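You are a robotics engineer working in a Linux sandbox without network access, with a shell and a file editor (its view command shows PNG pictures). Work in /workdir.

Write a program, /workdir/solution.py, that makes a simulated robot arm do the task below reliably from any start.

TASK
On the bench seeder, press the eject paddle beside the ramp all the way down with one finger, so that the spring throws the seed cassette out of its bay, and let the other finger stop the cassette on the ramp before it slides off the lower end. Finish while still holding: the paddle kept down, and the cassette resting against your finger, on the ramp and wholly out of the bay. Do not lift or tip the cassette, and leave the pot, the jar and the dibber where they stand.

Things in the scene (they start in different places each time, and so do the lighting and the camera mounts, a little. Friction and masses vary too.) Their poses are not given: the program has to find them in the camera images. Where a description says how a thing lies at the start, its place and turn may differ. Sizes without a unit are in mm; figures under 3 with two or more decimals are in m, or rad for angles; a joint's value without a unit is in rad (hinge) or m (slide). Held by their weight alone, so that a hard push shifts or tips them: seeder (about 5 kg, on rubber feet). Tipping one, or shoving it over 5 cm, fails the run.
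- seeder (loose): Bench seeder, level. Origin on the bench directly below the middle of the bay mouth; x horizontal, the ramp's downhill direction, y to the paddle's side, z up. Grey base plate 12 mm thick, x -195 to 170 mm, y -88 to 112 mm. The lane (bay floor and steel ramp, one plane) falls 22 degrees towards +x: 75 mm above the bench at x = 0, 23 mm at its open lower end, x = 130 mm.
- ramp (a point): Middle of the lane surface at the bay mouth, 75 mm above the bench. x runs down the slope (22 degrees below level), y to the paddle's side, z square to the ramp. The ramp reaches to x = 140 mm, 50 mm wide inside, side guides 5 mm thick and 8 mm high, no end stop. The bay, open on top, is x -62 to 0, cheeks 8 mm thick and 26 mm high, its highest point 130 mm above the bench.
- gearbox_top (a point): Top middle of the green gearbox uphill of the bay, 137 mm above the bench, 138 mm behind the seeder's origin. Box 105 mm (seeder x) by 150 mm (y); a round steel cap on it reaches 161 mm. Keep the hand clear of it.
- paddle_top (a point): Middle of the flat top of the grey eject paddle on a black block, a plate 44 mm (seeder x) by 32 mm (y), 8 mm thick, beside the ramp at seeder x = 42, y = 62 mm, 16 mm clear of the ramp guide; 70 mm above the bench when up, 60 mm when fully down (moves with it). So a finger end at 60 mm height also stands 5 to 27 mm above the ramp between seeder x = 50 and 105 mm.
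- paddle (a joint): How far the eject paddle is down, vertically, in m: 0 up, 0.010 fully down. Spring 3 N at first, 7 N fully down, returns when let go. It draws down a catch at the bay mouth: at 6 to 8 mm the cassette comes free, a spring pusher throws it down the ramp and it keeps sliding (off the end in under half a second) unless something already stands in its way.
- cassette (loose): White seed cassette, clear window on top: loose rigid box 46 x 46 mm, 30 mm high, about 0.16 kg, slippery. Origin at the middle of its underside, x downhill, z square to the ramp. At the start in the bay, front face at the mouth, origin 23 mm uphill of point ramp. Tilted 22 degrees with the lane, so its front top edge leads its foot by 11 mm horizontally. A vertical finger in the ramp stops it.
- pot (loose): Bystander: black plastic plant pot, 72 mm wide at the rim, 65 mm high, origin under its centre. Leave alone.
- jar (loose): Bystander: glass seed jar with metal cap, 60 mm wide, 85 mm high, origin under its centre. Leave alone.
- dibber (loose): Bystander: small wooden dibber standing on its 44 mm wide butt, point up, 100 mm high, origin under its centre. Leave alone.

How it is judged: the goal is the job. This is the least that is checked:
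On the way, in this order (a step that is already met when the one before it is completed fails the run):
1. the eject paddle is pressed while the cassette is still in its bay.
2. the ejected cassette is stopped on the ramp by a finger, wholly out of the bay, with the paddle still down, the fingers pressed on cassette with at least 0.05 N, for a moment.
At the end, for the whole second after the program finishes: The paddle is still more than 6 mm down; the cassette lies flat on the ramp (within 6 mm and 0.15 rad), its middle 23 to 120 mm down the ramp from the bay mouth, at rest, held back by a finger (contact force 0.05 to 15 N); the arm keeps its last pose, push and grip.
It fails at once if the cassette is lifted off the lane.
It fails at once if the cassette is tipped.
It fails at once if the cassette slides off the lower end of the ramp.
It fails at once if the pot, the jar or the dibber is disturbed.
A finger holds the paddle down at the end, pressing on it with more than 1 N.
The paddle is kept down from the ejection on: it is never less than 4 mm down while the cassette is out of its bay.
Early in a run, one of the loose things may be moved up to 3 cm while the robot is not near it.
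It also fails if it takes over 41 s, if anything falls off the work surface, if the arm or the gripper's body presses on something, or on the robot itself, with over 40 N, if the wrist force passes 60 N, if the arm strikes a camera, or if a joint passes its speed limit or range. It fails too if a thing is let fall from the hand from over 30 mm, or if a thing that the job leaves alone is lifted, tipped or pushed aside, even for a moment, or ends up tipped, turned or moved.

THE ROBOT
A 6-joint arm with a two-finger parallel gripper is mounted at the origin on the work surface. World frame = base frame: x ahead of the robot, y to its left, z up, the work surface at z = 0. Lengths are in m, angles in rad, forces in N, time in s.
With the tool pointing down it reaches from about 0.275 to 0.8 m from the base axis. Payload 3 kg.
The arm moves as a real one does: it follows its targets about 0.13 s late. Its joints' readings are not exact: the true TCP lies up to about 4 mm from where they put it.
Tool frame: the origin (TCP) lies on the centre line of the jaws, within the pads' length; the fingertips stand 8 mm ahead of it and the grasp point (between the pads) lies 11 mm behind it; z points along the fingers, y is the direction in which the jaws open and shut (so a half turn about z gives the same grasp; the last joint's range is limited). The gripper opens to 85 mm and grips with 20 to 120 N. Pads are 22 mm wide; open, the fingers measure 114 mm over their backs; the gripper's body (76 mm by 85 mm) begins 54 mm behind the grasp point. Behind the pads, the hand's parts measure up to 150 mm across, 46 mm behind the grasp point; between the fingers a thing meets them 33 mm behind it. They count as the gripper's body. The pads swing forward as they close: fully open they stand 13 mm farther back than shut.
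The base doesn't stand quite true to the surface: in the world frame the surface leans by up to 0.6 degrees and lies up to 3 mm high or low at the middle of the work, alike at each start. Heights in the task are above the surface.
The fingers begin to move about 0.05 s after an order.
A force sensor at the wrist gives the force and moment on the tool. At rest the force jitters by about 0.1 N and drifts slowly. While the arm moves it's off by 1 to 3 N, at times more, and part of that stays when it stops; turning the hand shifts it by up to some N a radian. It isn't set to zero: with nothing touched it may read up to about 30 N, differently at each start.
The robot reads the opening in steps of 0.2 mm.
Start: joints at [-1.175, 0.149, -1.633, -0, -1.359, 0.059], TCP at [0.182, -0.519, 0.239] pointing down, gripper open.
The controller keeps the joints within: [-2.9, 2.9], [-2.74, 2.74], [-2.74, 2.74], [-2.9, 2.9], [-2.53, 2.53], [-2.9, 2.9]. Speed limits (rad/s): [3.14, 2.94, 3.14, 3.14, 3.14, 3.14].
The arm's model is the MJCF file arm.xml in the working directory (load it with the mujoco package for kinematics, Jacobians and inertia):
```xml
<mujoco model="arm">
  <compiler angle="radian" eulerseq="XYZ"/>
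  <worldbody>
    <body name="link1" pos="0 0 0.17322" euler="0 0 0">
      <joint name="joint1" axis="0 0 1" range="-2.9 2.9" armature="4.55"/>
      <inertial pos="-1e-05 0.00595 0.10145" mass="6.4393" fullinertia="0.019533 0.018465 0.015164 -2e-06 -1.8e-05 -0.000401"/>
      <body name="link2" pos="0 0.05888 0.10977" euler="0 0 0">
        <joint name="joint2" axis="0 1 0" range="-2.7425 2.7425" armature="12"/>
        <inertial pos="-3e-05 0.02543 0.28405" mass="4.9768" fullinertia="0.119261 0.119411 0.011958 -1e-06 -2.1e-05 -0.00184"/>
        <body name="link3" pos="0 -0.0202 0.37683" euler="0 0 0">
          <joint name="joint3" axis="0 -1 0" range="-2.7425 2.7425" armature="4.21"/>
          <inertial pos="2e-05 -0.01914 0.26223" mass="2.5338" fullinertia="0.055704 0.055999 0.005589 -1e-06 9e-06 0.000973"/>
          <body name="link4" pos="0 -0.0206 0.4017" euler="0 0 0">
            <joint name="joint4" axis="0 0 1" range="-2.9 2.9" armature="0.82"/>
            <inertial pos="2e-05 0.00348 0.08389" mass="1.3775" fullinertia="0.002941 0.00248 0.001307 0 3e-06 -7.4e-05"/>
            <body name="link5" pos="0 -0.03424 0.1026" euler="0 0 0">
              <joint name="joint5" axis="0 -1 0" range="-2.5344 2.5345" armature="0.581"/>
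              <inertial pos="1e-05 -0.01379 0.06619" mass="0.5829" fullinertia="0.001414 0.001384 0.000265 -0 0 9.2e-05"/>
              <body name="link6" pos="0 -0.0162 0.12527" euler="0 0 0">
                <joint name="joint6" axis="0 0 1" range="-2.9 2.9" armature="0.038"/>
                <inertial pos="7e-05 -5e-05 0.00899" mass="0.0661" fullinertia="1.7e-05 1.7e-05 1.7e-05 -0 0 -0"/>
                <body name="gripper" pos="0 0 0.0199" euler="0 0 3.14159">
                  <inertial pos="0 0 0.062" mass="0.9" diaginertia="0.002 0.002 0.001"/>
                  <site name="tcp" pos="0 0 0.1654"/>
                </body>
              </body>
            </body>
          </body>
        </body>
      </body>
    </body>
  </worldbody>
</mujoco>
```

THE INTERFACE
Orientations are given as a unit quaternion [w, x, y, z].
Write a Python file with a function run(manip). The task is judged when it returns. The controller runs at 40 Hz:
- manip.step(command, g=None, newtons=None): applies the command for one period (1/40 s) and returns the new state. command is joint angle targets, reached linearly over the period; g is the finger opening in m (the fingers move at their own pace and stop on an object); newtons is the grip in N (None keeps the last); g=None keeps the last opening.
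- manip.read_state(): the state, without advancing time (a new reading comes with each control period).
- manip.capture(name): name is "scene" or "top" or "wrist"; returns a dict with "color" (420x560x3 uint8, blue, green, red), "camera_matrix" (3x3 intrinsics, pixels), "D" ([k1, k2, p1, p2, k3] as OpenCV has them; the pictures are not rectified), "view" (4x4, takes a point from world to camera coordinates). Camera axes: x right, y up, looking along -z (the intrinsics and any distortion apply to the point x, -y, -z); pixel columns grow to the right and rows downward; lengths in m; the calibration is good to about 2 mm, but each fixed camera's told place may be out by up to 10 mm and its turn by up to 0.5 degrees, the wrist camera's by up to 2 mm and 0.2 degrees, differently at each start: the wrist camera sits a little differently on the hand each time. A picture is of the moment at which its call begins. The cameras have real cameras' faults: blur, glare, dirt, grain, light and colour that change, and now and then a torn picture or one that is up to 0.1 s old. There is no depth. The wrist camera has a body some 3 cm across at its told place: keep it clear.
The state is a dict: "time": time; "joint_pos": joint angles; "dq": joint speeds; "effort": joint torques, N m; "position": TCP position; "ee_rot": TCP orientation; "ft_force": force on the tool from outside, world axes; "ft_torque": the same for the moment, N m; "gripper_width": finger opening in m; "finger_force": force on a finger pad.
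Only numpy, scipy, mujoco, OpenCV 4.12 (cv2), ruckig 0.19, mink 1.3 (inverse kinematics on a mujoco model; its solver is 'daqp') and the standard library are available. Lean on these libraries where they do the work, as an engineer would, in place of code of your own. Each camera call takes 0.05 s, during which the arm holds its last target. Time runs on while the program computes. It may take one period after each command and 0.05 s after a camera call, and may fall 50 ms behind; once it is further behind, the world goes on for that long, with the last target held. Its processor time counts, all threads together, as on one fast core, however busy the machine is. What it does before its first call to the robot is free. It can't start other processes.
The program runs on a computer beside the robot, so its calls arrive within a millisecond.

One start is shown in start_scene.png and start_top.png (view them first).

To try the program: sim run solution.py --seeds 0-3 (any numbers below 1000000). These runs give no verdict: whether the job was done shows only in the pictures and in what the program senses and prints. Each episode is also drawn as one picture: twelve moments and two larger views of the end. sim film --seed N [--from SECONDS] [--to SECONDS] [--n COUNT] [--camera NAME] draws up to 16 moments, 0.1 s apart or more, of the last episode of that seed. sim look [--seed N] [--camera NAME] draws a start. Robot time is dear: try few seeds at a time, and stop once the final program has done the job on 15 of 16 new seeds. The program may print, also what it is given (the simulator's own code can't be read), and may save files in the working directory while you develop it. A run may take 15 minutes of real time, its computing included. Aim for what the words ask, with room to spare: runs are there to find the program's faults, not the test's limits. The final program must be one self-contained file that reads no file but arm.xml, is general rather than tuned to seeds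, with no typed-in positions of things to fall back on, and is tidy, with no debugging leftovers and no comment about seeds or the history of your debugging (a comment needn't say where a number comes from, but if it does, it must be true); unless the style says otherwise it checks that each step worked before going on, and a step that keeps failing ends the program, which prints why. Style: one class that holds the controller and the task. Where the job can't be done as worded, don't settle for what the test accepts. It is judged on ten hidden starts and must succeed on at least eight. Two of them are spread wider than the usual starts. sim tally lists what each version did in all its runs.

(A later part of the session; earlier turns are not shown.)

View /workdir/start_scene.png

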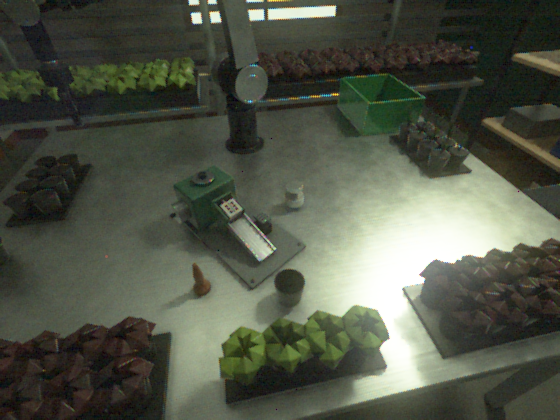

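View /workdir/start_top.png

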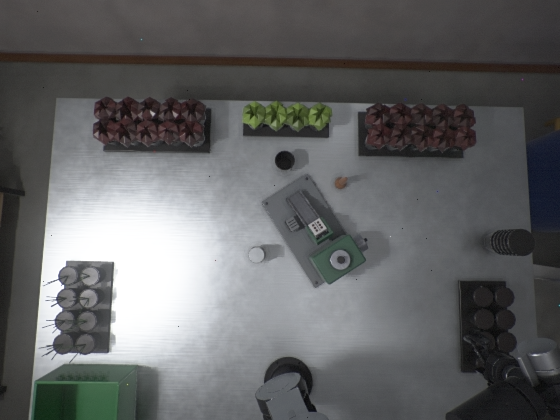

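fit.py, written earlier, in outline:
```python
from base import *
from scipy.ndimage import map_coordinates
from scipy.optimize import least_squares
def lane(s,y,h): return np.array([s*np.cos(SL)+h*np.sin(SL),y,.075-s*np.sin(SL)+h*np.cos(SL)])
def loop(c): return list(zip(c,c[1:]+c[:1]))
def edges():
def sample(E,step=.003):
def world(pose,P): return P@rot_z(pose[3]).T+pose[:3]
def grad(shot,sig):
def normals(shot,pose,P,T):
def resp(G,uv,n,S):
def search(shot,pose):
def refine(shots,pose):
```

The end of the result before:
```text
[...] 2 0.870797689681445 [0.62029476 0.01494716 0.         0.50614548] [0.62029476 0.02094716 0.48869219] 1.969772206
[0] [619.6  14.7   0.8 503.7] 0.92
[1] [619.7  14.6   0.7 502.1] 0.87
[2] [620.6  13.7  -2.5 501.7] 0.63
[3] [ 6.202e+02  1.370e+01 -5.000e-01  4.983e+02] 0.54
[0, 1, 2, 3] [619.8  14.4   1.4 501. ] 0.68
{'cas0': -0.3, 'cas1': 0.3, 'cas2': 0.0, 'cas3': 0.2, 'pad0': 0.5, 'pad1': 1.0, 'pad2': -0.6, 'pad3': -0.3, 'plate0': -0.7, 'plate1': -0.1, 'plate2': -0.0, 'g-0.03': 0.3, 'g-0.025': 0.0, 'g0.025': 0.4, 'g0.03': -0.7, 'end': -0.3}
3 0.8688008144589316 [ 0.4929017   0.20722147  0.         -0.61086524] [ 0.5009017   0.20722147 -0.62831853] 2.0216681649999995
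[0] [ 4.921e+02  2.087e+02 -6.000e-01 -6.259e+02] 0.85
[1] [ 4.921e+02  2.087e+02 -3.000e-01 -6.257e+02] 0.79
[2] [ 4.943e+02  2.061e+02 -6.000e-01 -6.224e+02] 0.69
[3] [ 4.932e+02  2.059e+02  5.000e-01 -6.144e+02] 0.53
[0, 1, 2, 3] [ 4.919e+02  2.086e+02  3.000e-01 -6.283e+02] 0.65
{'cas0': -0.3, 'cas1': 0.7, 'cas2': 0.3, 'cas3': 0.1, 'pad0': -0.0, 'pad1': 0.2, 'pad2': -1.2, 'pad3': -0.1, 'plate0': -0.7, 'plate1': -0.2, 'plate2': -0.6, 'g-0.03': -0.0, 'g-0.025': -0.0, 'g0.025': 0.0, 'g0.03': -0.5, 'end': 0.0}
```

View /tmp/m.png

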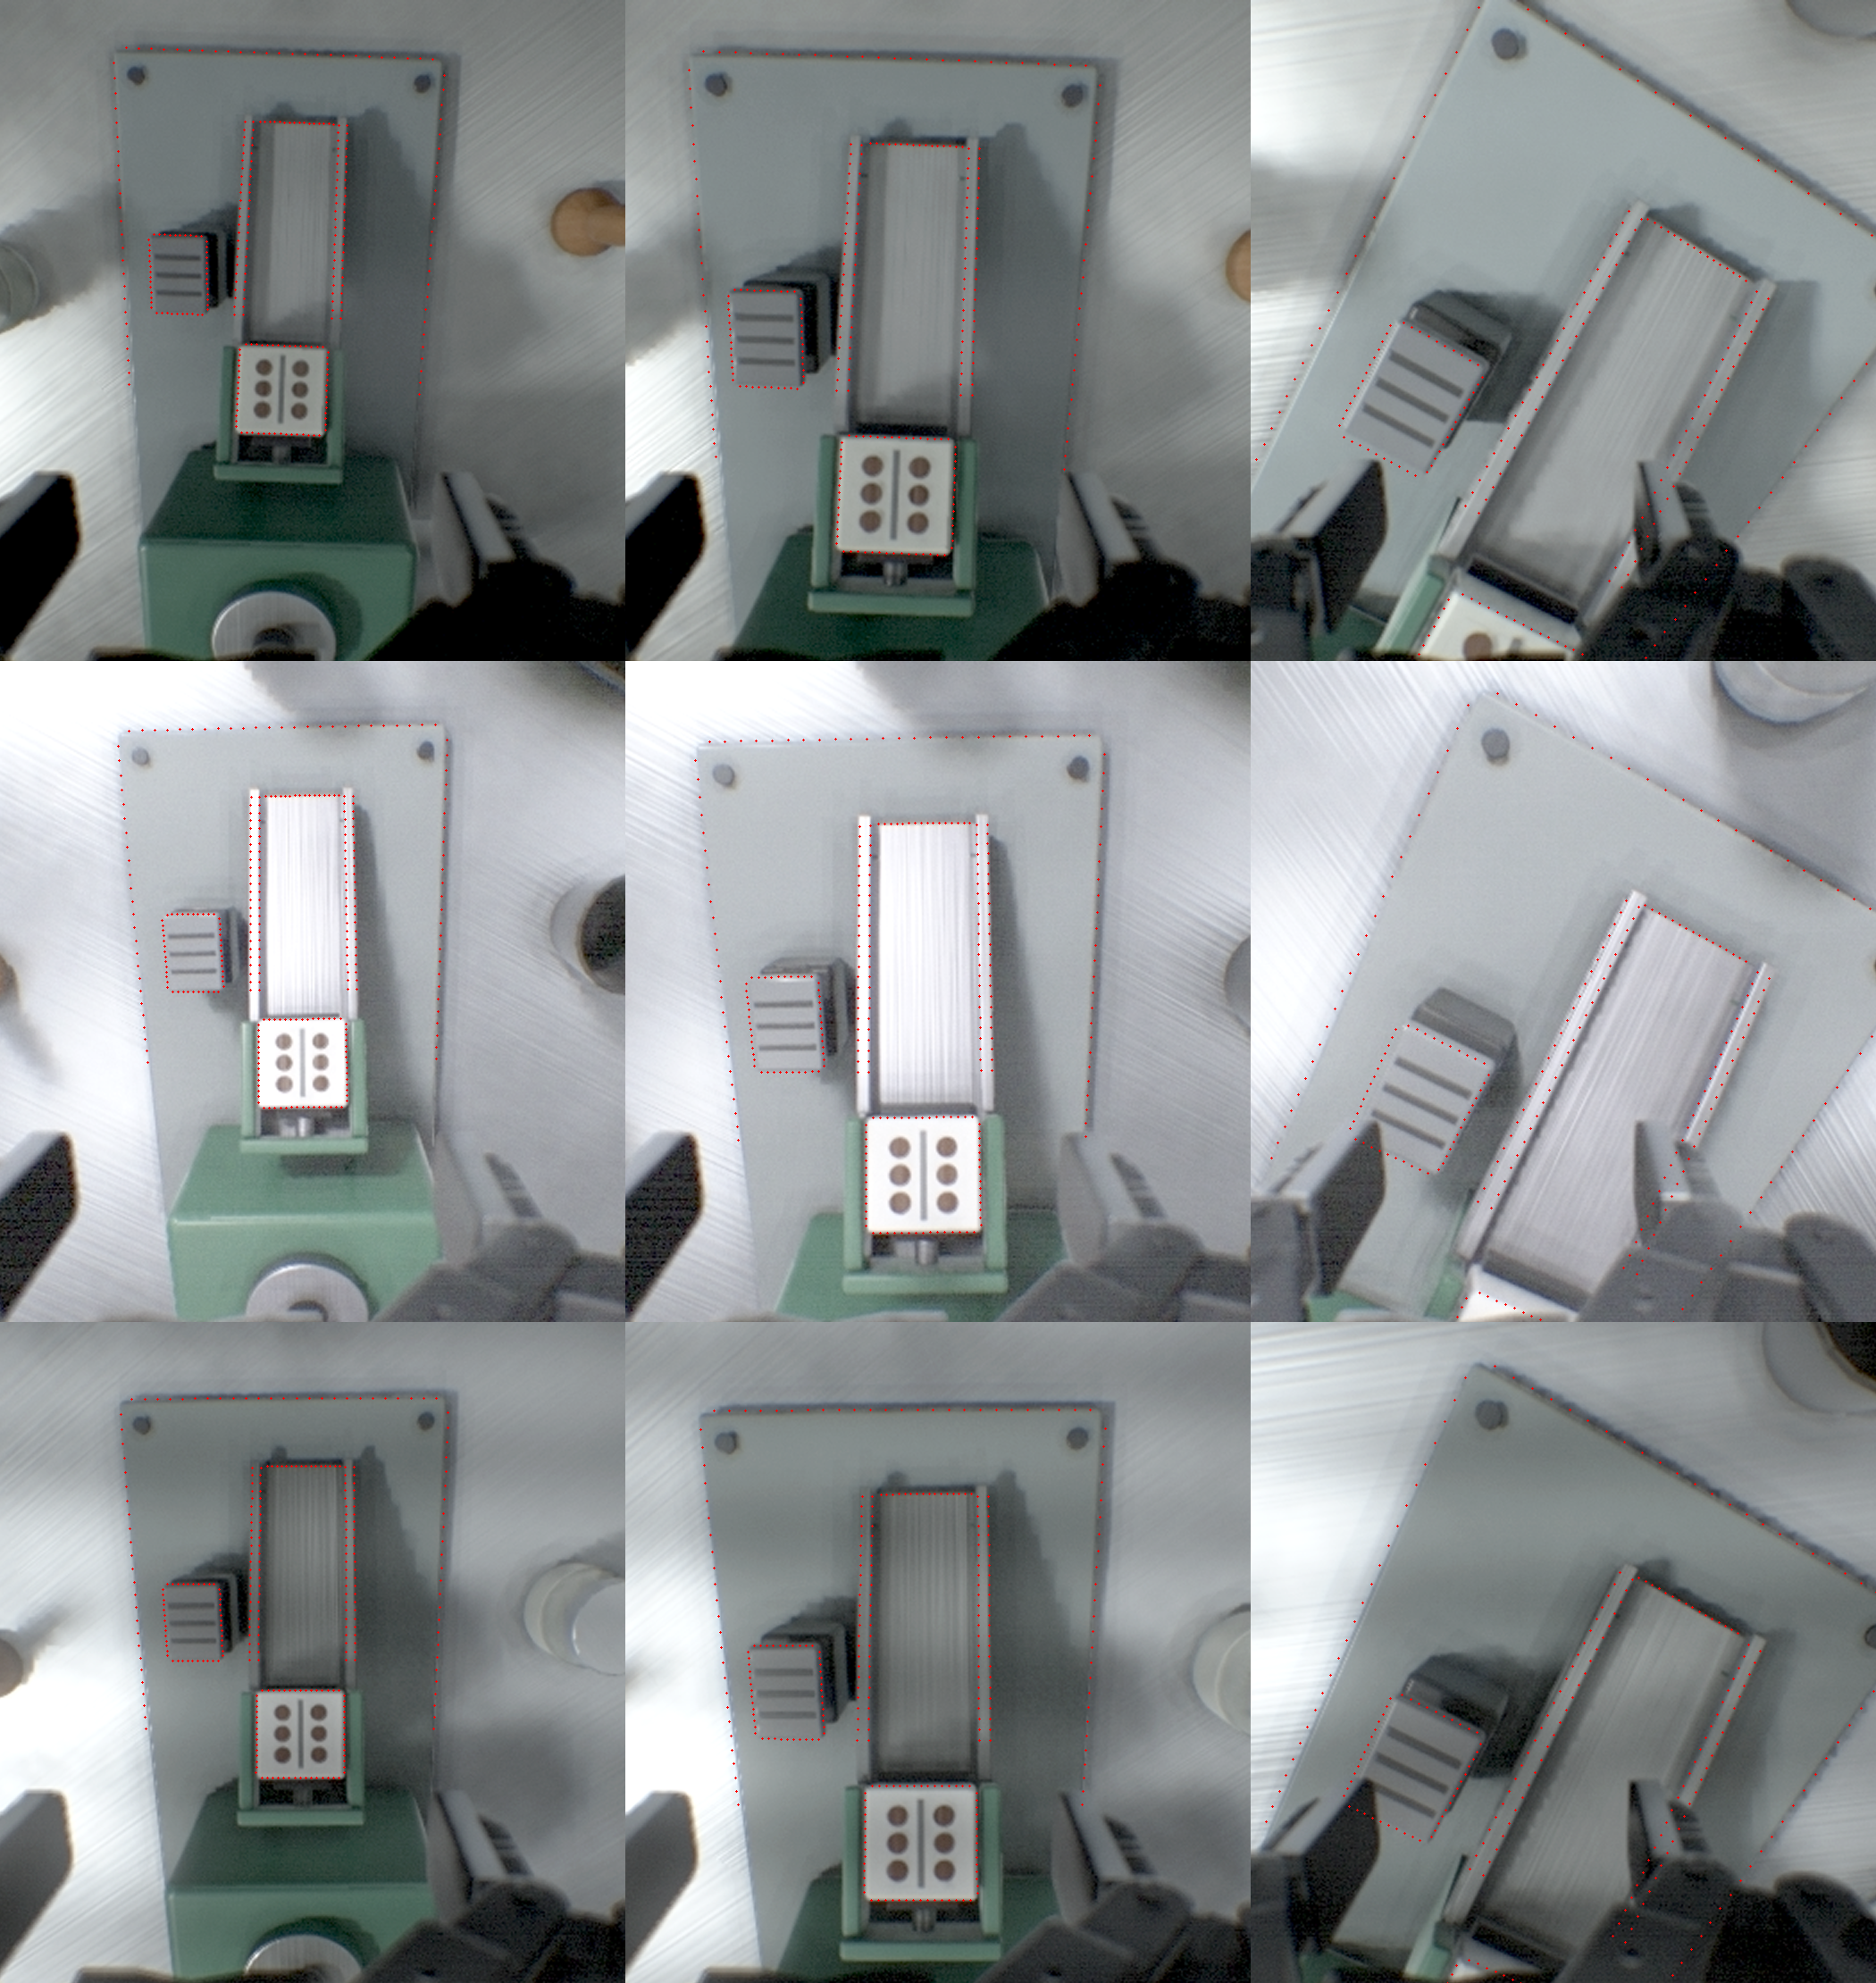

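```bash
cd /workdir; cat > t2.py <<'E'
from fit import *
import pickle
rows=[]
for k in (1,2,3):
    d=pickle.load(open(f'data/p1_{k}.pkl','rb')); sh=[s for s,_ in d['shots']]
    p0=pickle.load(open('/tmp/poses.pkl','rb'))[k]
    s=sh[1]; p,_,_=refine([s],p0)
    u,v=np.meshgrid(*[np.arange(-300,300)*1e-4]*2); row=[]
    for pts in (np.stack([.042+u,.062+v,.07+0*u],-1),np.moveaxis(lane(-.023+u,v,.03+0*u),0,-1),np.stack([.15+u,.092+v,.016+0*u],-1)):
        uv=project(s,world(p,pts.reshape(-1,3))).reshape(600,600,2).astype(np.float32)
        im=cv2.remap(s['color'],uv,None,cv2.INTER_CUBIC); im=cv2.normalize(im,None,0,255,cv2.NORM_MINMAX)
        for t in range(0,600,50): im[t,::4]=(0,0,255); im[::4,t]=(0,0,255)
        row.append(im)
    s,st=d['shots'][3]; R=Rotation.from_quat(st['ee_rot'],scalar_first=True).as_matrix()
    pts=np.array([[x,sy*(.031+t),.002] for x in(-.011,.011) for sy in(-1,1) for t in (0,.0065)])@R.T+st['position']
    im=cv2.resize((255*(s['color']/255.)**.6).astype(np.uint8),None,fx=3,fy=3,interpolation=cv2.INTER_CUBIC)
    for q in project(s,pts): cv2.circle(im,tuple((q*3+1).astype(int)),2,(0,0,255),-1)
    row.append(im[600:1200,400:1100])
    rows.append(np.hstack(row))
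cv2.imwrite('/tmp/m.png',np.vstack(rows))
E
python t2.py
```

View /tmp/m.png

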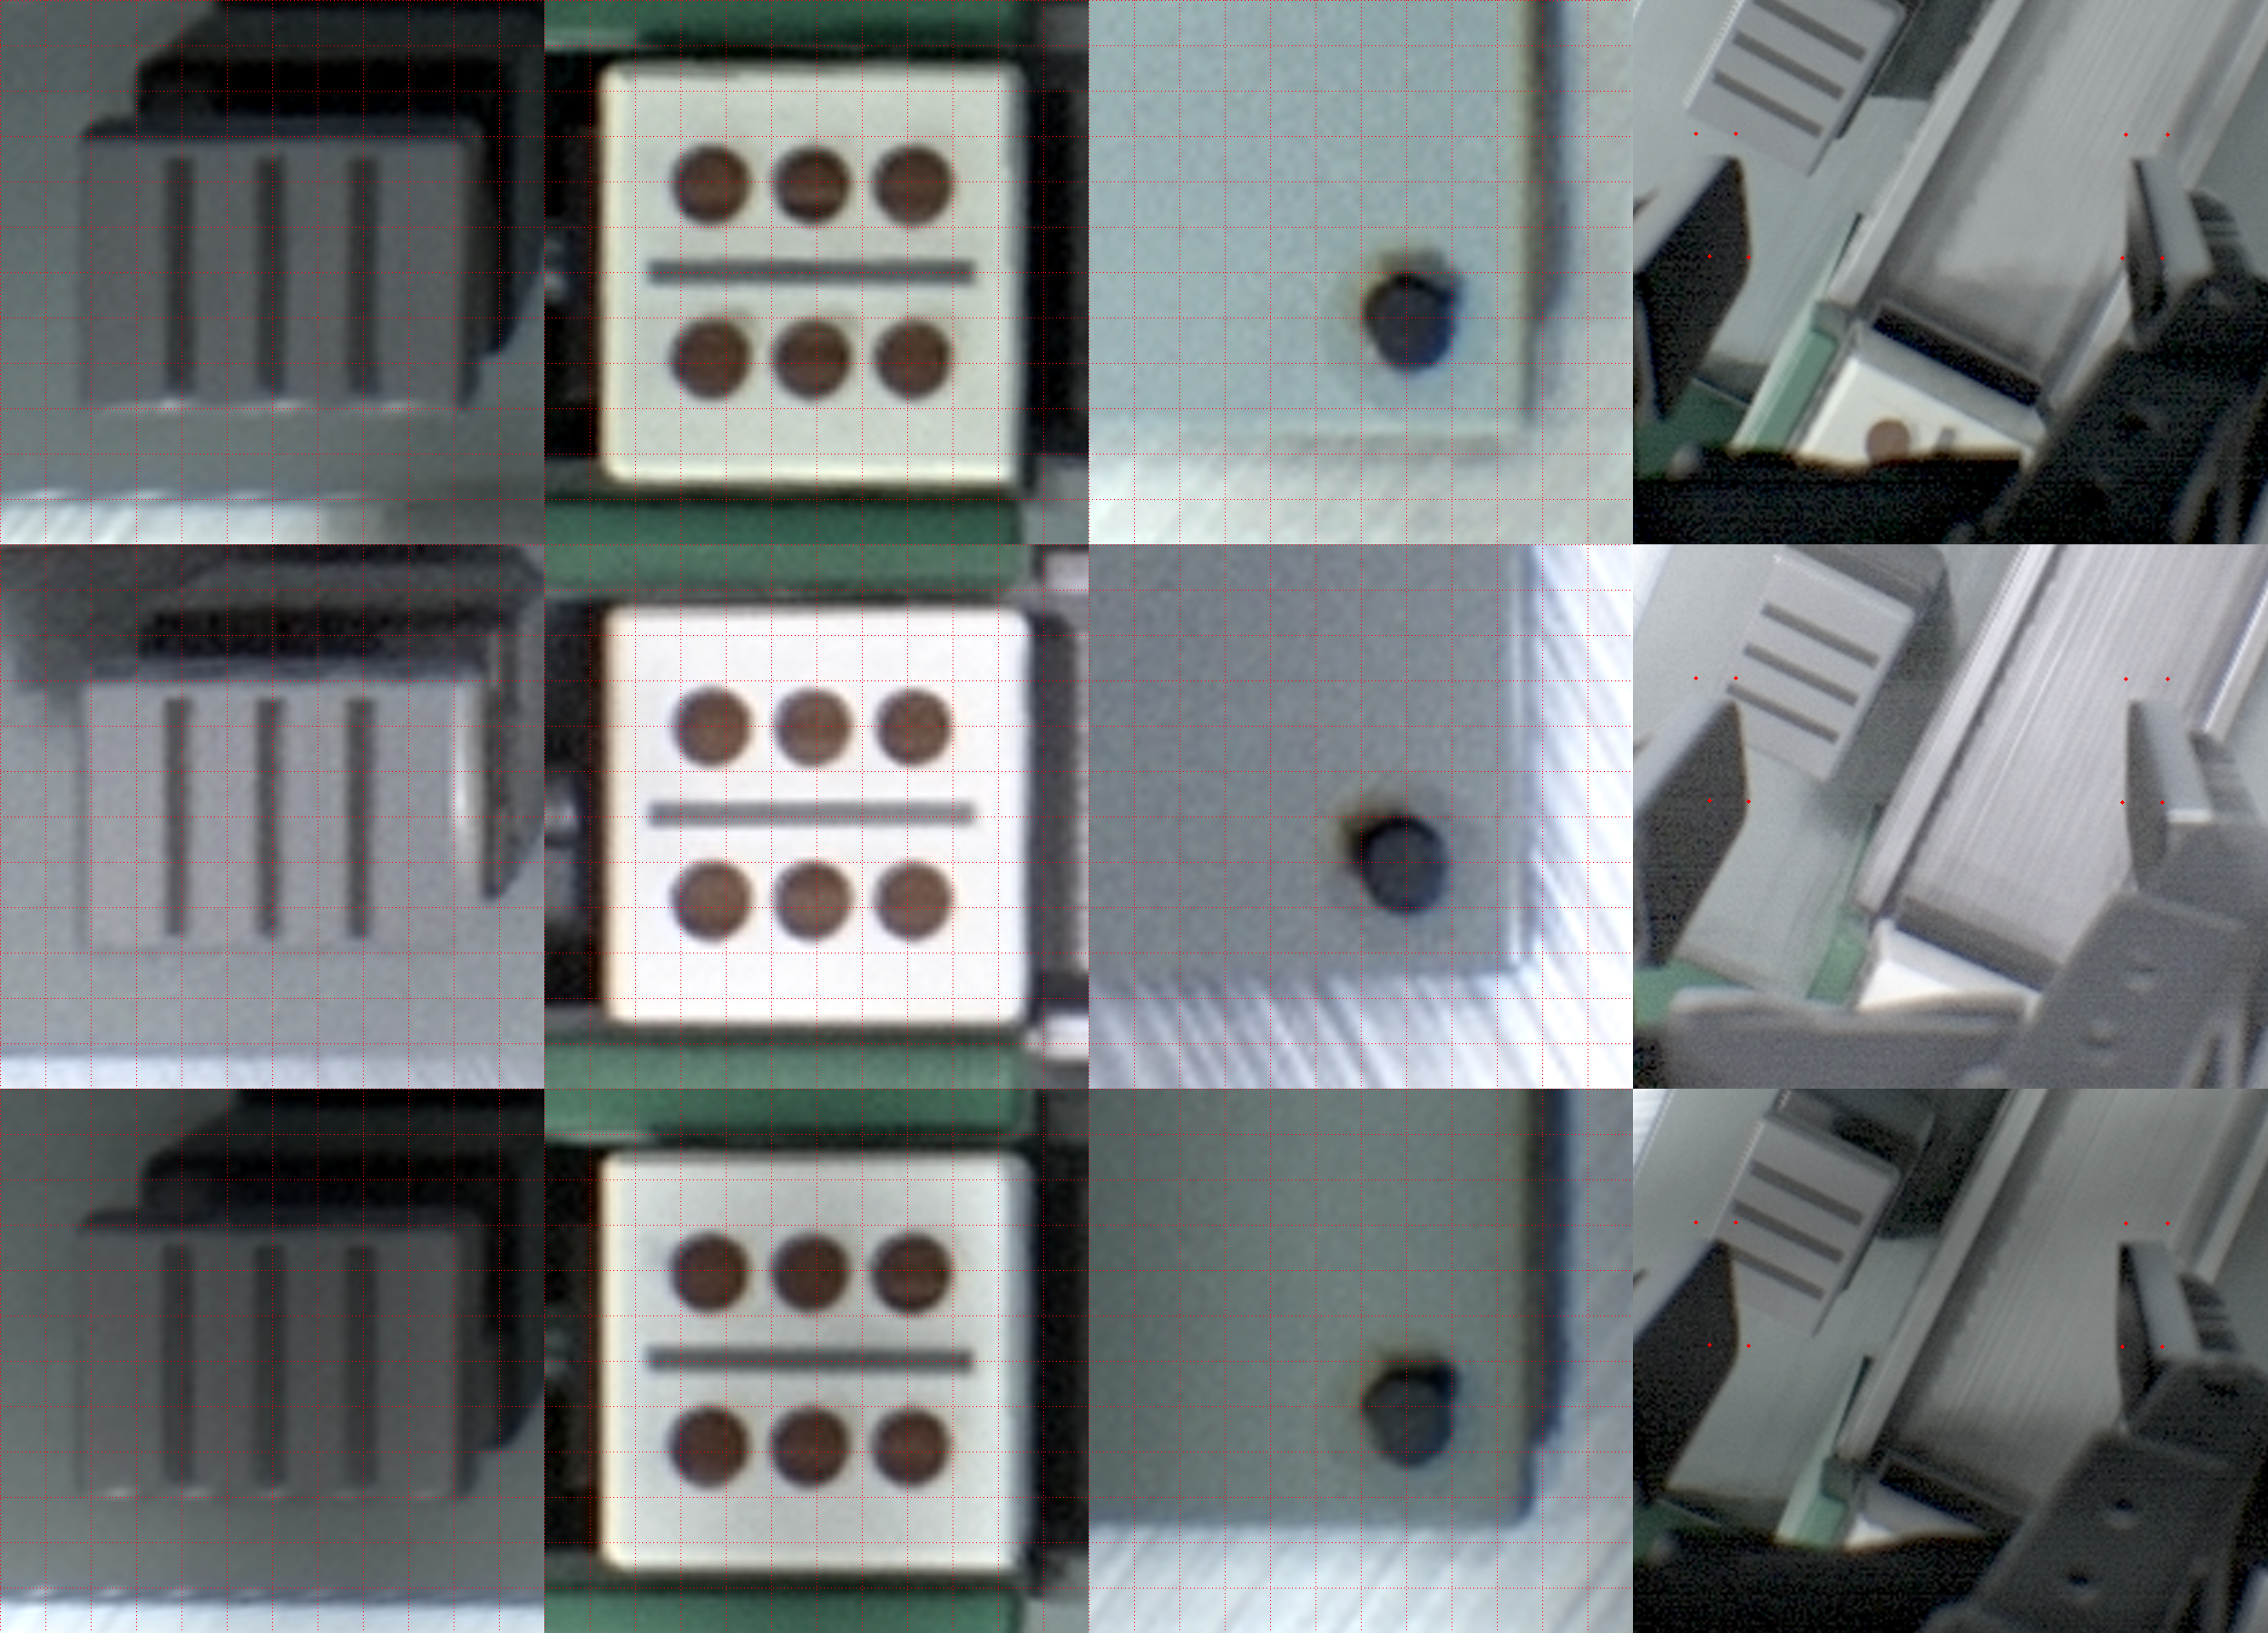

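```bash
cd /workdir; cat > solution.py <<'E'
"""Eject the seed cassette with one finger and stop it on the ramp with the other.

The top camera finds the seeder roughly and the wrist camera fits an edge model to it.
The hand is then turned and opened so that one finger is over the paddle and the other
over the lane, and is lowered under force control until the paddle is on its stop.

Units are m, rad, N and s. A seeder pose is (x, y, z, yaw) in the world.
"""
import cv2
import mink
import mujoco
import numpy as np
from ruckig import InputParameter, Ruckig, Trajectory
from scipy.ndimage import map_coordinates
from scipy.optimize import least_squares
from scipy.spatial.transform import Rotation

DT = 1 / 40
ATTEMPTS = 3

# The seeder, in its own frame.
SLOPE = np.radians(22)
MOUTH_HEIGHT = 0.075
PADDLE_HEIGHT = 0.070
PADDLE_TRAVEL = 0.010
CASSETTE_HALF = 0.023
CASSETTE_HEIGHT = 0.030

# Where the two fingertips go, in the seeder's frame, and the hand pose that follows.
PRESS_FINGER = np.array([0.044, 0.062])
STOP_FINGER = np.array([0.082, 0.002])
FINGER_THICKNESS = 0.007
FINGER_SPAN = PRESS_FINGER - STOP_FINGER
OPENING = np.linalg.norm(FINGER_SPAN) - FINGER_THICKNESS
HAND_XY = (PRESS_FINGER + STOP_FINGER) / 2
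HAND_TURN = np.arctan2(-FINGER_SPAN[0], FINGER_SPAN[1])
TIP_AHEAD = 0.002  # of the TCP, at this opening

# Wrist camera stations: TCP place and hand turn in the seeder's frame.
FAR_VIEW = ((0.020, 0.015, 0.270), 0.0)
NEAR_VIEW = ((0.040, 0.020, 0.170), HAND_TURN)
HAND_ROW = 350  # the hand hides the wrist picture below this row

TOUCH_FORCE = 2.0
HOLD_FORCE = 13.0  # well above the 7 N of the paddle's spring
SIDE_FORCE_LIMIT = 12.0


class StepFailed(Exception):
    """A step did not do what it should; the message says why."""


class CassetteEjector:
    """The arm controller, the perception and the task."""

    def __init__(self, manip):
        self.manip = manip
        self.model = mujoco.MjModel.from_xml_path("arm.xml")
        self.configuration = mink.Configuration(self.model)
        self.tcp_task = mink.FrameTask("tcp", "site", position_cost=1.0, orientation_cost=0.3)
        self.joint_limits = [mink.ConfigurationLimit(self.model)]
        self.seeder_edges = self.sample_edges(self.frame_lines() + self.cassette_lines(-CASSETTE_HALF))
        self.state = manip.read_state()
        self.joints = np.array(self.state["joint_pos"])
        self.pose = None
        self.height = None
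        self.force_zero = np.zeros(3)

    # ---------------------------------------------------------------- task

    def run(self):
        try:
            self.retry("finding the seeder", self.find_seeder)
            self.retry("putting a finger on the paddle", self.reach_paddle)
            self.press_paddle()
            self.retry("checking the catch", self.check_catch)
        except StepFailed as failure:
            print(f"Gave up: {failure}")
            return
        print("Done: the paddle is held down and the cassette rests against the other finger.")

    def retry(self, name, step):
        for _ in range(ATTEMPTS):
            try:
                return step()
            except StepFailed as failure:
                print(f"Trouble {name}: {failure}")
                self.wait(0.2)
        raise StepFailed(f"{name} failed {ATTEMPTS} times")

    def find_seeder(self):
        """Get a rough pose from the top camera and make it exact from above the seeder."""
        self.pose = self.match_green_housing(self.manip.capture("top"))
        self.look_from(*FAR_VIEW)

    def look_from(self, place, turn):
        """Fit the seeder's pose from a camera station, until two pictures agree."""
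        self.move_joints(self.solve_ik(place, turn))
        self.wait(0.4)
        previous = None
        for _ in range(5):
            shot = self.manip.capture("wrist")
            pose, support = self.refine_pose(shot, self.search_pose(shot))
            print('fit', place, np.round(pose*1000,1), support)
            if support < 0.5 or abs(pose[2]) > 0.015:
                continue
            if previous is not None and np.all(np.abs(pose - previous) < (0.002, 0.002, 0.004, 0.015)):
                self.pose = (pose + previous) / 2
                return
            previous = pose
        raise StepFailed("the seeder's edges were not found reliably in the wrist picture")

    def reach_paddle(self):
        """Come down until a finger touches the paddle, at the height where it should be."""
        self.look_from(*NEAR_VIEW)
        self.move_joints(self.solve_ik((*HAND_XY, NEAR_VIEW[0][2]), HAND_TURN))
        if abs(self.state["gripper_width"] - OPENING) > 0.002:
            raise StepFailed("the fingers did not reach their spacing")
        self.height = NEAR_VIEW[0][2] - TIP_AHEAD
        self.move_vertically(PADDLE_HEIGHT + 0.012)
        self.wait(0.4)
        self.force_zero = self.wait(0.3)
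        while self.force()[2] < TOUCH_FORCE and self.height > PADDLE_HEIGHT - 0.008:
            self.set_height(self.height - 0.006 * DT)
        push = (self.wait(0.3) - self.force_zero)[2]
        offset = self.tip_height() - PADDLE_HEIGHT
        print('touch', push, offset)
        if not TOUCH_FORCE < push < 6.5 or abs(offset) > 0.007:
            self.move_vertically(NEAR_VIEW[0][2] - TIP_AHEAD)
            raise StepFailed(f"felt {push:.1f} N at {offset * 1000:+.1f} mm from the paddle's top")

    def press_paddle(self):
        """Push the paddle on to its stop and settle on the holding force."""
        start = self.tip_height()
        settled = 0
        for _ in range(round(8 / DT)):
            error = HOLD_FORCE - self.force()[2]
            self.set_height(self.height - np.clip(0.0005 * error, -0.002, 0.004) * DT)
            travel = start - self.tip_height()
            if travel > PADDLE_TRAVEL + 0.006 or np.linalg.norm(self.force()[:2]) > SIDE_FORCE_LIMIT:
                raise StepFailed("the finger is not pressing squarely on the paddle")
            settled = settled + 1 if abs(error) < 1.5 else 0
            if settled * DT > 0.4:
                break
        else:
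            raise StepFailed("the force on the paddle did not settle")
        print('travel', travel)

    def check_catch(self):
        self.wait(0.5)
        self.manip.capture("wrist")
        self.manip.capture("scene")

    # -------------------------------------------------------------- motion

    def step(self, joints):
        self.joints = np.array(joints)
        self.state = self.manip.step(self.joints, g=OPENING)

    def wait(self, seconds):
        """Hold still and return the mean wrist force reading."""
        readings = []
        for _ in range(round(seconds / DT)):
            self.step(self.joints)
            readings.append(self.state["ft_force"])
        return np.mean(readings, axis=0)

    def force(self):
        return self.state["ft_force"] - self.force_zero

    def tip_height(self):
        return self.state["position"][2] - TIP_AHEAD - self.pose[2]

    def solve_ik(self, place, turn):
        """Joints for the tool pointing down, at a place and turn in the seeder's frame."""
        position = self.to_world(self.pose, np.array(place))
        rotation = mink.SO3.from_rpy_radians(np.pi, 0.0, self.pose[3] + turn)
        self.tcp_task.set_target(mink.SE3.from_rotation_and_translation(rotation, position))
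        guess = self.joints.copy()
        bearing = np.arctan2(position[1], position[0])
        if abs(bearing - guess[0]) > 0.3:
            guess[0] = bearing
        self.configuration.update(guess)
        for _ in range(100):
            if np.abs(self.tcp_task.compute_error(self.configuration)).max() < 5e-6:
                return self.configuration.q.copy()
            change = mink.solve_ik(self.configuration, [self.tcp_task], 1.0, "daqp",
                                   damping=1e-6, limits=self.joint_limits)
            self.configuration.integrate_inplace(change, 0.3 / max(0.3, np.abs(change).max()))
        raise StepFailed(f"the arm cannot reach {np.round(position, 3)}")

    @staticmethod
    def profile(start, goal, speed, acceleration):
        """A jerk-limited move from rest to rest, one point per control period."""
        size = len(start)
        request = InputParameter(size)
        request.current_position, request.target_position = list(start), list(goal)
        request.max_velocity = [speed] * size
        request.max_acceleration = [acceleration] * size
        request.max_jerk = [5 * acceleration] * size
        trajectory = Trajectory(size)
        Ruckig(size).calculate(request, trajectory)
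        times = np.arange(1, int(trajectory.duration / DT) + 2) * DT
        return [trajectory.at_time(min(time, trajectory.duration))[0] for time in times]

    def move_joints(self, goal):
        for joints in self.profile(self.joints, goal, 1.2, 2.5):
            self.step(joints)

    def set_height(self, height):
        """Command the fingertips' height, with the fingers over the paddle and the lane."""
        self.height = height
        self.step(self.solve_ik((*HAND_XY, height + TIP_AHEAD), HAND_TURN))

    def move_vertically(self, goal):
        for (height,) in self.profile([self.height], [goal], 0.08, 0.25):
            self.set_height(height)

    # -------------------------------------------------------- seeder model

    @staticmethod
    def to_world(pose, points):
        return Rotation.from_euler("z", pose[3]).apply(points) + pose[:3]

    @staticmethod
    def lane_point(down, side, up):
        """A point given in the ramp's frame, in the seeder's frame."""
        cos, sin = np.cos(SLOPE), np.sin(SLOPE)
        return down * cos + up * sin, side, MOUTH_HEIGHT - down * sin + up * cos

    @staticmethod
    def outline(corners, polarity):
        """Lines (start, end, polarity) round anticlockwise corners.

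        Polarity is 1 if the inside is the brighter, -1 if it is the darker, 0 if it varies.
        """
        return [(a, b, polarity) for a, b in zip(corners, corners[1:] + corners[:1])]

    @staticmethod
    def rectangle(x, y, half_x, half_y):
        return [(x + i * half_x, y + j * half_y) for i, j in ((-1, -1), (1, -1), (1, 1), (-1, 1))]

    @staticmethod
    def octagon(x, y, radius):
        return [(x + radius * np.cos(a), y + radius * np.sin(a)) for a in np.arange(8) * np.pi / 4]

    def frame_lines(self):
        """Edges of the base plate and its bolts, the paddle and its ribs, and the ramp."""
        def level(corners, z, polarity):
            return self.outline([(x, y, z) for x, y in corners], polarity)

        lines = level(self.rectangle(0.085, 0.012, 0.085, 0.100), 0.012, 0)[:3]
        for y in (-0.073, 0.097):
            lines += level(self.octagon(0.155, y, 0.0052), 0.016, -1)
        lines += level(self.rectangle(0.042, 0.062, 0.0215, 0.0155), PADDLE_HEIGHT, 0)
        for x in (0.032, 0.042, 0.052):
            lines += level(self.rectangle(x, 0.062, 0.0015, 0.013), PADDLE_HEIGHT, -1)[1::2]
        for y in (-0.030, -0.025, 0.025, 0.030):
            lines.append((self.lane_point(0.015, y, 0.008), self.lane_point(0.140, y, 0.008), 0))
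        lines.append((self.lane_point(0.140, -0.025, 0.0), self.lane_point(0.140, 0.025, 0.0), 0))
        return lines

    def cassette_lines(self, middle):
        """Edges of the cassette's top and its six seed cells, with its middle so far down the ramp."""
        def on_top(corners, polarity):
            return self.outline([self.lane_point(x, y, CASSETTE_HEIGHT) for x, y in corners], polarity)

        lines = on_top(self.rectangle(middle, 0.0, CASSETTE_HALF, CASSETTE_HALF), 1)
        for x in (-0.011, 0.0, 0.011):
            for y in (-0.0095, 0.0095):
                lines += on_top(self.octagon(middle + x, y, 0.0047), -1)
        return lines

    @staticmethod
    def sample_edges(lines):
        """Points along the lines, with the direction and the polarity at each."""
        samples = []
        for start, end, polarity in lines:
            along = np.subtract(end, start)
            length = np.linalg.norm(along)
            count = int(np.clip(length / 0.003, 1, 18))
            for share in np.arange(1, count + 1) / (count + 1):
                samples.append((start + share * along, along / length, polarity))
        return tuple(np.array(column) for column in zip(*samples))

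    # -------------------------------------------------------------- vision

    @staticmethod
    def project(shot, points):
        view = np.asarray(shot["view"])
        in_camera = (points @ view[:3, :3].T + view[:3, 3]) * (1, -1, -1)
        pixels, _ = cv2.projectPoints(in_camera, np.zeros(3), np.zeros(3),
                                      np.asarray(shot["camera_matrix"]), np.asarray(shot["D"]))
        return pixels[:, 0]

    def match_green_housing(self, shot):
        """Rough pose, from the green shape that the gearbox and the bay make from above."""
        cell, half, centre_x = 0.004, 36, -0.100
        xs, ys = np.arange(0.0, 1.0, cell), np.arange(-0.7, 0.7, cell)
        grid = np.stack(np.broadcast_arrays(xs, ys[:, None], 0.130), axis=-1)
        pixels = self.project(shot, grid.reshape(-1, 3)).reshape(len(ys), len(xs), 2)
        plan = cv2.remap(shot["color"], pixels.astype(np.float32), None, cv2.INTER_LINEAR,
                         borderMode=cv2.BORDER_REPLICATE)
        colour = np.log(plan.astype(np.float32) + 8)
        blue, green, red = cv2.split(colour - np.median(colour, axis=(0, 1)))
        greenness = np.clip(green - red - 0.7 * np.maximum(red - blue, 0), 0, 0.3)

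        # Normalised correlation, with a floor on the variance so that blank bench scores low.
        size = 2 * half + 1
        variance = cv2.blur(greenness ** 2, (size, size)) - cv2.blur(greenness, (size, size)) ** 2
        scale = size * np.sqrt(variance[half:-half, half:-half] + 0.02 ** 2)
        u, v = np.meshgrid(*[np.arange(-half, half + 1) * cell] * 2)
        best_score, best_pose = 0.0, None
        for yaw in np.radians(np.arange(-180, 180, 4)):
            cos, sin = np.cos(yaw), np.sin(yaw)
            x, y = u * cos + v * sin + centre_x, np.abs(v * cos - u * sin)
            gearbox = (np.abs(x + 0.138) < 0.0525) & (y < 0.075) & (np.hypot(x + 0.138, y) > 0.035)
            bay = (np.abs(x + 0.030) < 0.035) & (y < 0.034) & ((y > 0.025) | (x < -0.050))
            template = cv2.GaussianBlur((gearbox | bay).astype(np.float32), (0, 0), 0.8)
            template -= template.mean()
            match = cv2.matchTemplate(greenness, template / np.linalg.norm(template), cv2.TM_CCORR)
            _, score, _, (i, j) = cv2.minMaxLoc(match / scale)
            if score > best_score:
                best_score = score
                best_pose = np.array([xs[i + half] - centre_x * cos, ys[j + half] - centre_x * sin, 0.0, yaw])
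        if best_score < 0.6:
            raise StepFailed(f"no gearbox in the top picture (best match {best_score:.2f})")
        return best_pose

    @staticmethod
    def gradients(shot, blur):
        """Gradients of log brightness, which depend little on the light."""
        grey = cv2.GaussianBlur(np.log(shot["color"].astype(np.float32).mean(axis=2) + 10), (0, 0), blur)
        return cv2.Sobel(grey, -1, 1, 0, scale=1 / 8), cv2.Sobel(grey, -1, 0, 1, scale=1 / 8)

    def project_edges(self, shot, pose, edges):
        """Pixels of the edge points, and the inward normals there."""
        points, directions, _ = edges
        pixels = self.project(shot, self.to_world(pose, points))
        along = self.project(shot, self.to_world(pose, points + 0.001 * directions)) - pixels
        along /= np.linalg.norm(along, axis=1, keepdims=True)
        return pixels, np.column_stack([along[:, 1], -along[:, 0]])

    @staticmethod
    def edge_strength(gradients, pixels, normals, polarity, order=1):
        at = [pixels[..., 1], pixels[..., 0]]
        across = sum(map_coordinates(gradients[i], at, order=order) * normals[:, i] for i in (0, 1))
        return np.where(polarity == 0, np.abs(across), polarity * across) * (pixels[..., 1] < HAND_ROW)

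    def search_pose(self, shot):
        """The pose on a grid round the present one that lays the most model edges on picture edges."""
        points, _, polarity = edges = [column[::2] for column in self.seeder_edges]
        gradients = self.gradients(shot, 2.0)
        shifts = np.stack(np.meshgrid(*[np.linspace(-0.045, 0.045, 37)] * 2), axis=-1).reshape(-1, 2)
        best_score, best_pose = -np.inf, None
        for turn in np.radians(np.arange(-12, 12.1, 1.5)):
            pose = self.pose + (0, 0, 0, turn)
            pixels, normals = self.project_edges(shot, pose, edges)
            flow = [(self.project(shot, self.to_world(pose, points) + 0.001 * axis) - pixels) / 0.001
                    for axis in np.eye(3)[:2]]
            strength = self.edge_strength(gradients, pixels + np.tensordot(shifts, flow, 1),
                                          normals, polarity, order=0)
            scores = np.tanh(strength / 0.03).mean(axis=1)
            if scores.max() > best_score:
                best_score, best_pose = scores.max(), pose + (*shifts[scores.argmax()], 0, 0)
        return best_pose

    def refine_pose(self, shot, pose):
        """Pull the model on to the nearest edges; return the pose and the share of points that fit."""
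        points, _, polarity = self.seeder_edges
        gradients = self.gradients(shot, 0.8)

        def residuals(trial, points, targets, normals):
            return np.sum((self.project(shot, self.to_world(trial, points)) - targets) * normals, axis=1)

        for reach in (7.0, 5.0, 4.0, 3.0, 2.5, 2.5):
            offsets = np.arange(-reach, reach + 0.1, 0.25)
            pixels, normals = self.project_edges(shot, pose, self.seeder_edges)
            strength = self.edge_strength(gradients, pixels + offsets[:, None, None] * normals, normals, polarity)
            peak = np.argmax(strength * np.exp(-0.5 * (offsets[:, None] / reach) ** 2), axis=0)
            found = (strength[peak, np.arange(len(peak))] > 0.015) & (np.abs(offsets[peak]) < reach)
            if found.mean() < 0.2:
                return pose, 0.0
            targets = pixels + offsets[peak, None] * normals
            fit = least_squares(residuals, pose, args=(points[found], targets[found], normals[found]),
                                loss="cauchy", f_scale=0.7, x_scale=(1, 1, 1, 10))
            pose = fit.x
        return pose, np.sum(np.abs(fit.fun) < 1.0) / len(points)


def run(manip):
    CassetteEjector(manip).run()
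E
cat > wrap.txt <<'E'

_run=run
def run(manip):
    import pickle,os
    class W:
        log=[];shots=[]
        def read_state(s): return manip.read_state()
        def step(s,*a,**k):
            st=manip.step(*a,**k); s.log.append((st,np.array(a[0]))); return st
        def capture(s,n):
            r=manip.capture(n); s.shots.append((n,r,manip.read_state())); return r
    w=W(); t=CassetteEjector(w)
    try: t.run()
    finally:
        f=f'data/r_{len(os.listdir("data"))}.pkl'; print(f)
        pickle.dump(dict(log=w.log,shots=w.shots,pose=t.pose,zero=t.force_zero),open(f,'wb'))
E
cat > t3.py <<'E'
from solution import *
import pickle,time
class M:
    def read_state(s): return dict(joint_pos=np.array([-1.175,0.149,-1.633,0,-1.359,0.059]))
t=CassetteEjector(M()); rng=np.random.default_rng(0)
for k in (1,2,3):
    d=pickle.load(open(f'data/p1_{k}.pkl','rb'))
    t0=time.process_time(); p0=t.match_green_housing(d['top']); print(p0,time.process_time()-t0)
    t.pose=p0; t0=time.process_time(); print(t.solve_ik(*FAR_VIEW),time.process_time()-t0)
    for i in range(3):
      for j in range(3):
        s=d['shots'][i][0]; t.pose=p0+rng.uniform(-1,1,4)*[.03,.03,0,.1]
        t0=time.process_time(); p,sup=t.refine_pose(s,t.search_pose(s)); print(i,(p*1000).round(1),round(sup,2),round(time.process_time()-t0,2))
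E
python t3.py
```

```text
[ 0.5369017   0.08922147  0.         -0.62831853] 0.31129151099999985
[ 2.15030879e-01  1.84329307e-01 -1.53146524e+00 -4.17550888e-08
 -1.42579805e+00  8.43352084e-01] 0.0015152510000000508
0 [ 5.430e+02  9.310e+01 -2.000e-01 -6.667e+02] 0.86 0.26
0 [ 5.430e+02  9.310e+01 -2.000e-01 -6.667e+02] 0.86 0.28
0 [ 5.430e+02  9.310e+01 -2.000e-01 -6.666e+02] 0.86 0.27
1 [ 5.433e+02  9.320e+01 -2.000e-01 -6.659e+02] 0.84 0.27
1 [ 5.433e+02  9.320e+01 -2.000e-01 -6.659e+02] 0.84 0.31
1 [ 5.433e+02  9.320e+01 -2.000e-01 -6.659e+02] 0.84 0.31
2 [ 5.429e+02  9.170e+01 -1.000e-01 -6.647e+02] 0.78 0.3
2 [ 5.429e+02  9.170e+01 -1.000e-01 -6.648e+02] 0.78 0.28
2 [ 5.429e+02  9.170e+01 -1.000e-01 -6.647e+02] 0.78 0.28
[0.62029476 0.01894716 0.         0.48869219] 0.28132652599999997
[ 1.17010150e-01  3.52986048e-01 -1.32911963e+00  3.14086452e-08
 -1.45948699e+00 -3.71679407e-01] 0.0009426810000006114
0 [619.7  14.6   1.  504.3] 0.91 0.27
0 [619.7  14.6   1.  504.4] 0.9 0.26
0 [619.7  14.6   1.  504.3] 0.9 0.25
1 [619.7  14.4   1.2 504. ] 0.86 0.25
1 [619.7  14.4   1.2 504. ] 0.86 0.23
1 [619.7  14.4   1.2 504.1] 0.86 0.23
2 [620.1  13.4   0.7 504.4] 0.68 0.24
2 [620.1  13.4   0.7 504.5] 0.68 0.25
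2 [620.1  13.4   0.7 504.4] 0.68 0.25
[ 0.5009017   0.20922147  0.         -0.62831853] 0.2801746249999999
[ 4.36453629e-01  1.76781807e-01 -1.54003559e+00 -9.50995821e-09
 -1.42477525e+00  1.06477482e+00] 0.0009930410000000833
0 [ 4.918e+02  2.087e+02 -4.000e-01 -6.246e+02] 0.89 0.25
0 [ 4.918e+02  2.087e+02 -4.000e-01 -6.247e+02] 0.89 0.22
0 [ 4.918e+02  2.087e+02 -4.000e-01 -6.247e+02] 0.89 0.22
1 [ 491.8  208.8   -0.  -624.4] 0.78 0.22
1 [ 491.8  208.8   -0.  -624.5] 0.78 0.22
1 [ 4.918e+02  2.088e+02 -1.000e-01 -6.244e+02] 0.78 0.24
2 [ 491.1  208.5    0.8 -623.9] 0.73 0.24
2 [ 491.1  208.5    0.9 -624. ] 0.73 0.24
2 [ 491.1  208.5    0.9 -623.9] 0.72 0.24
```

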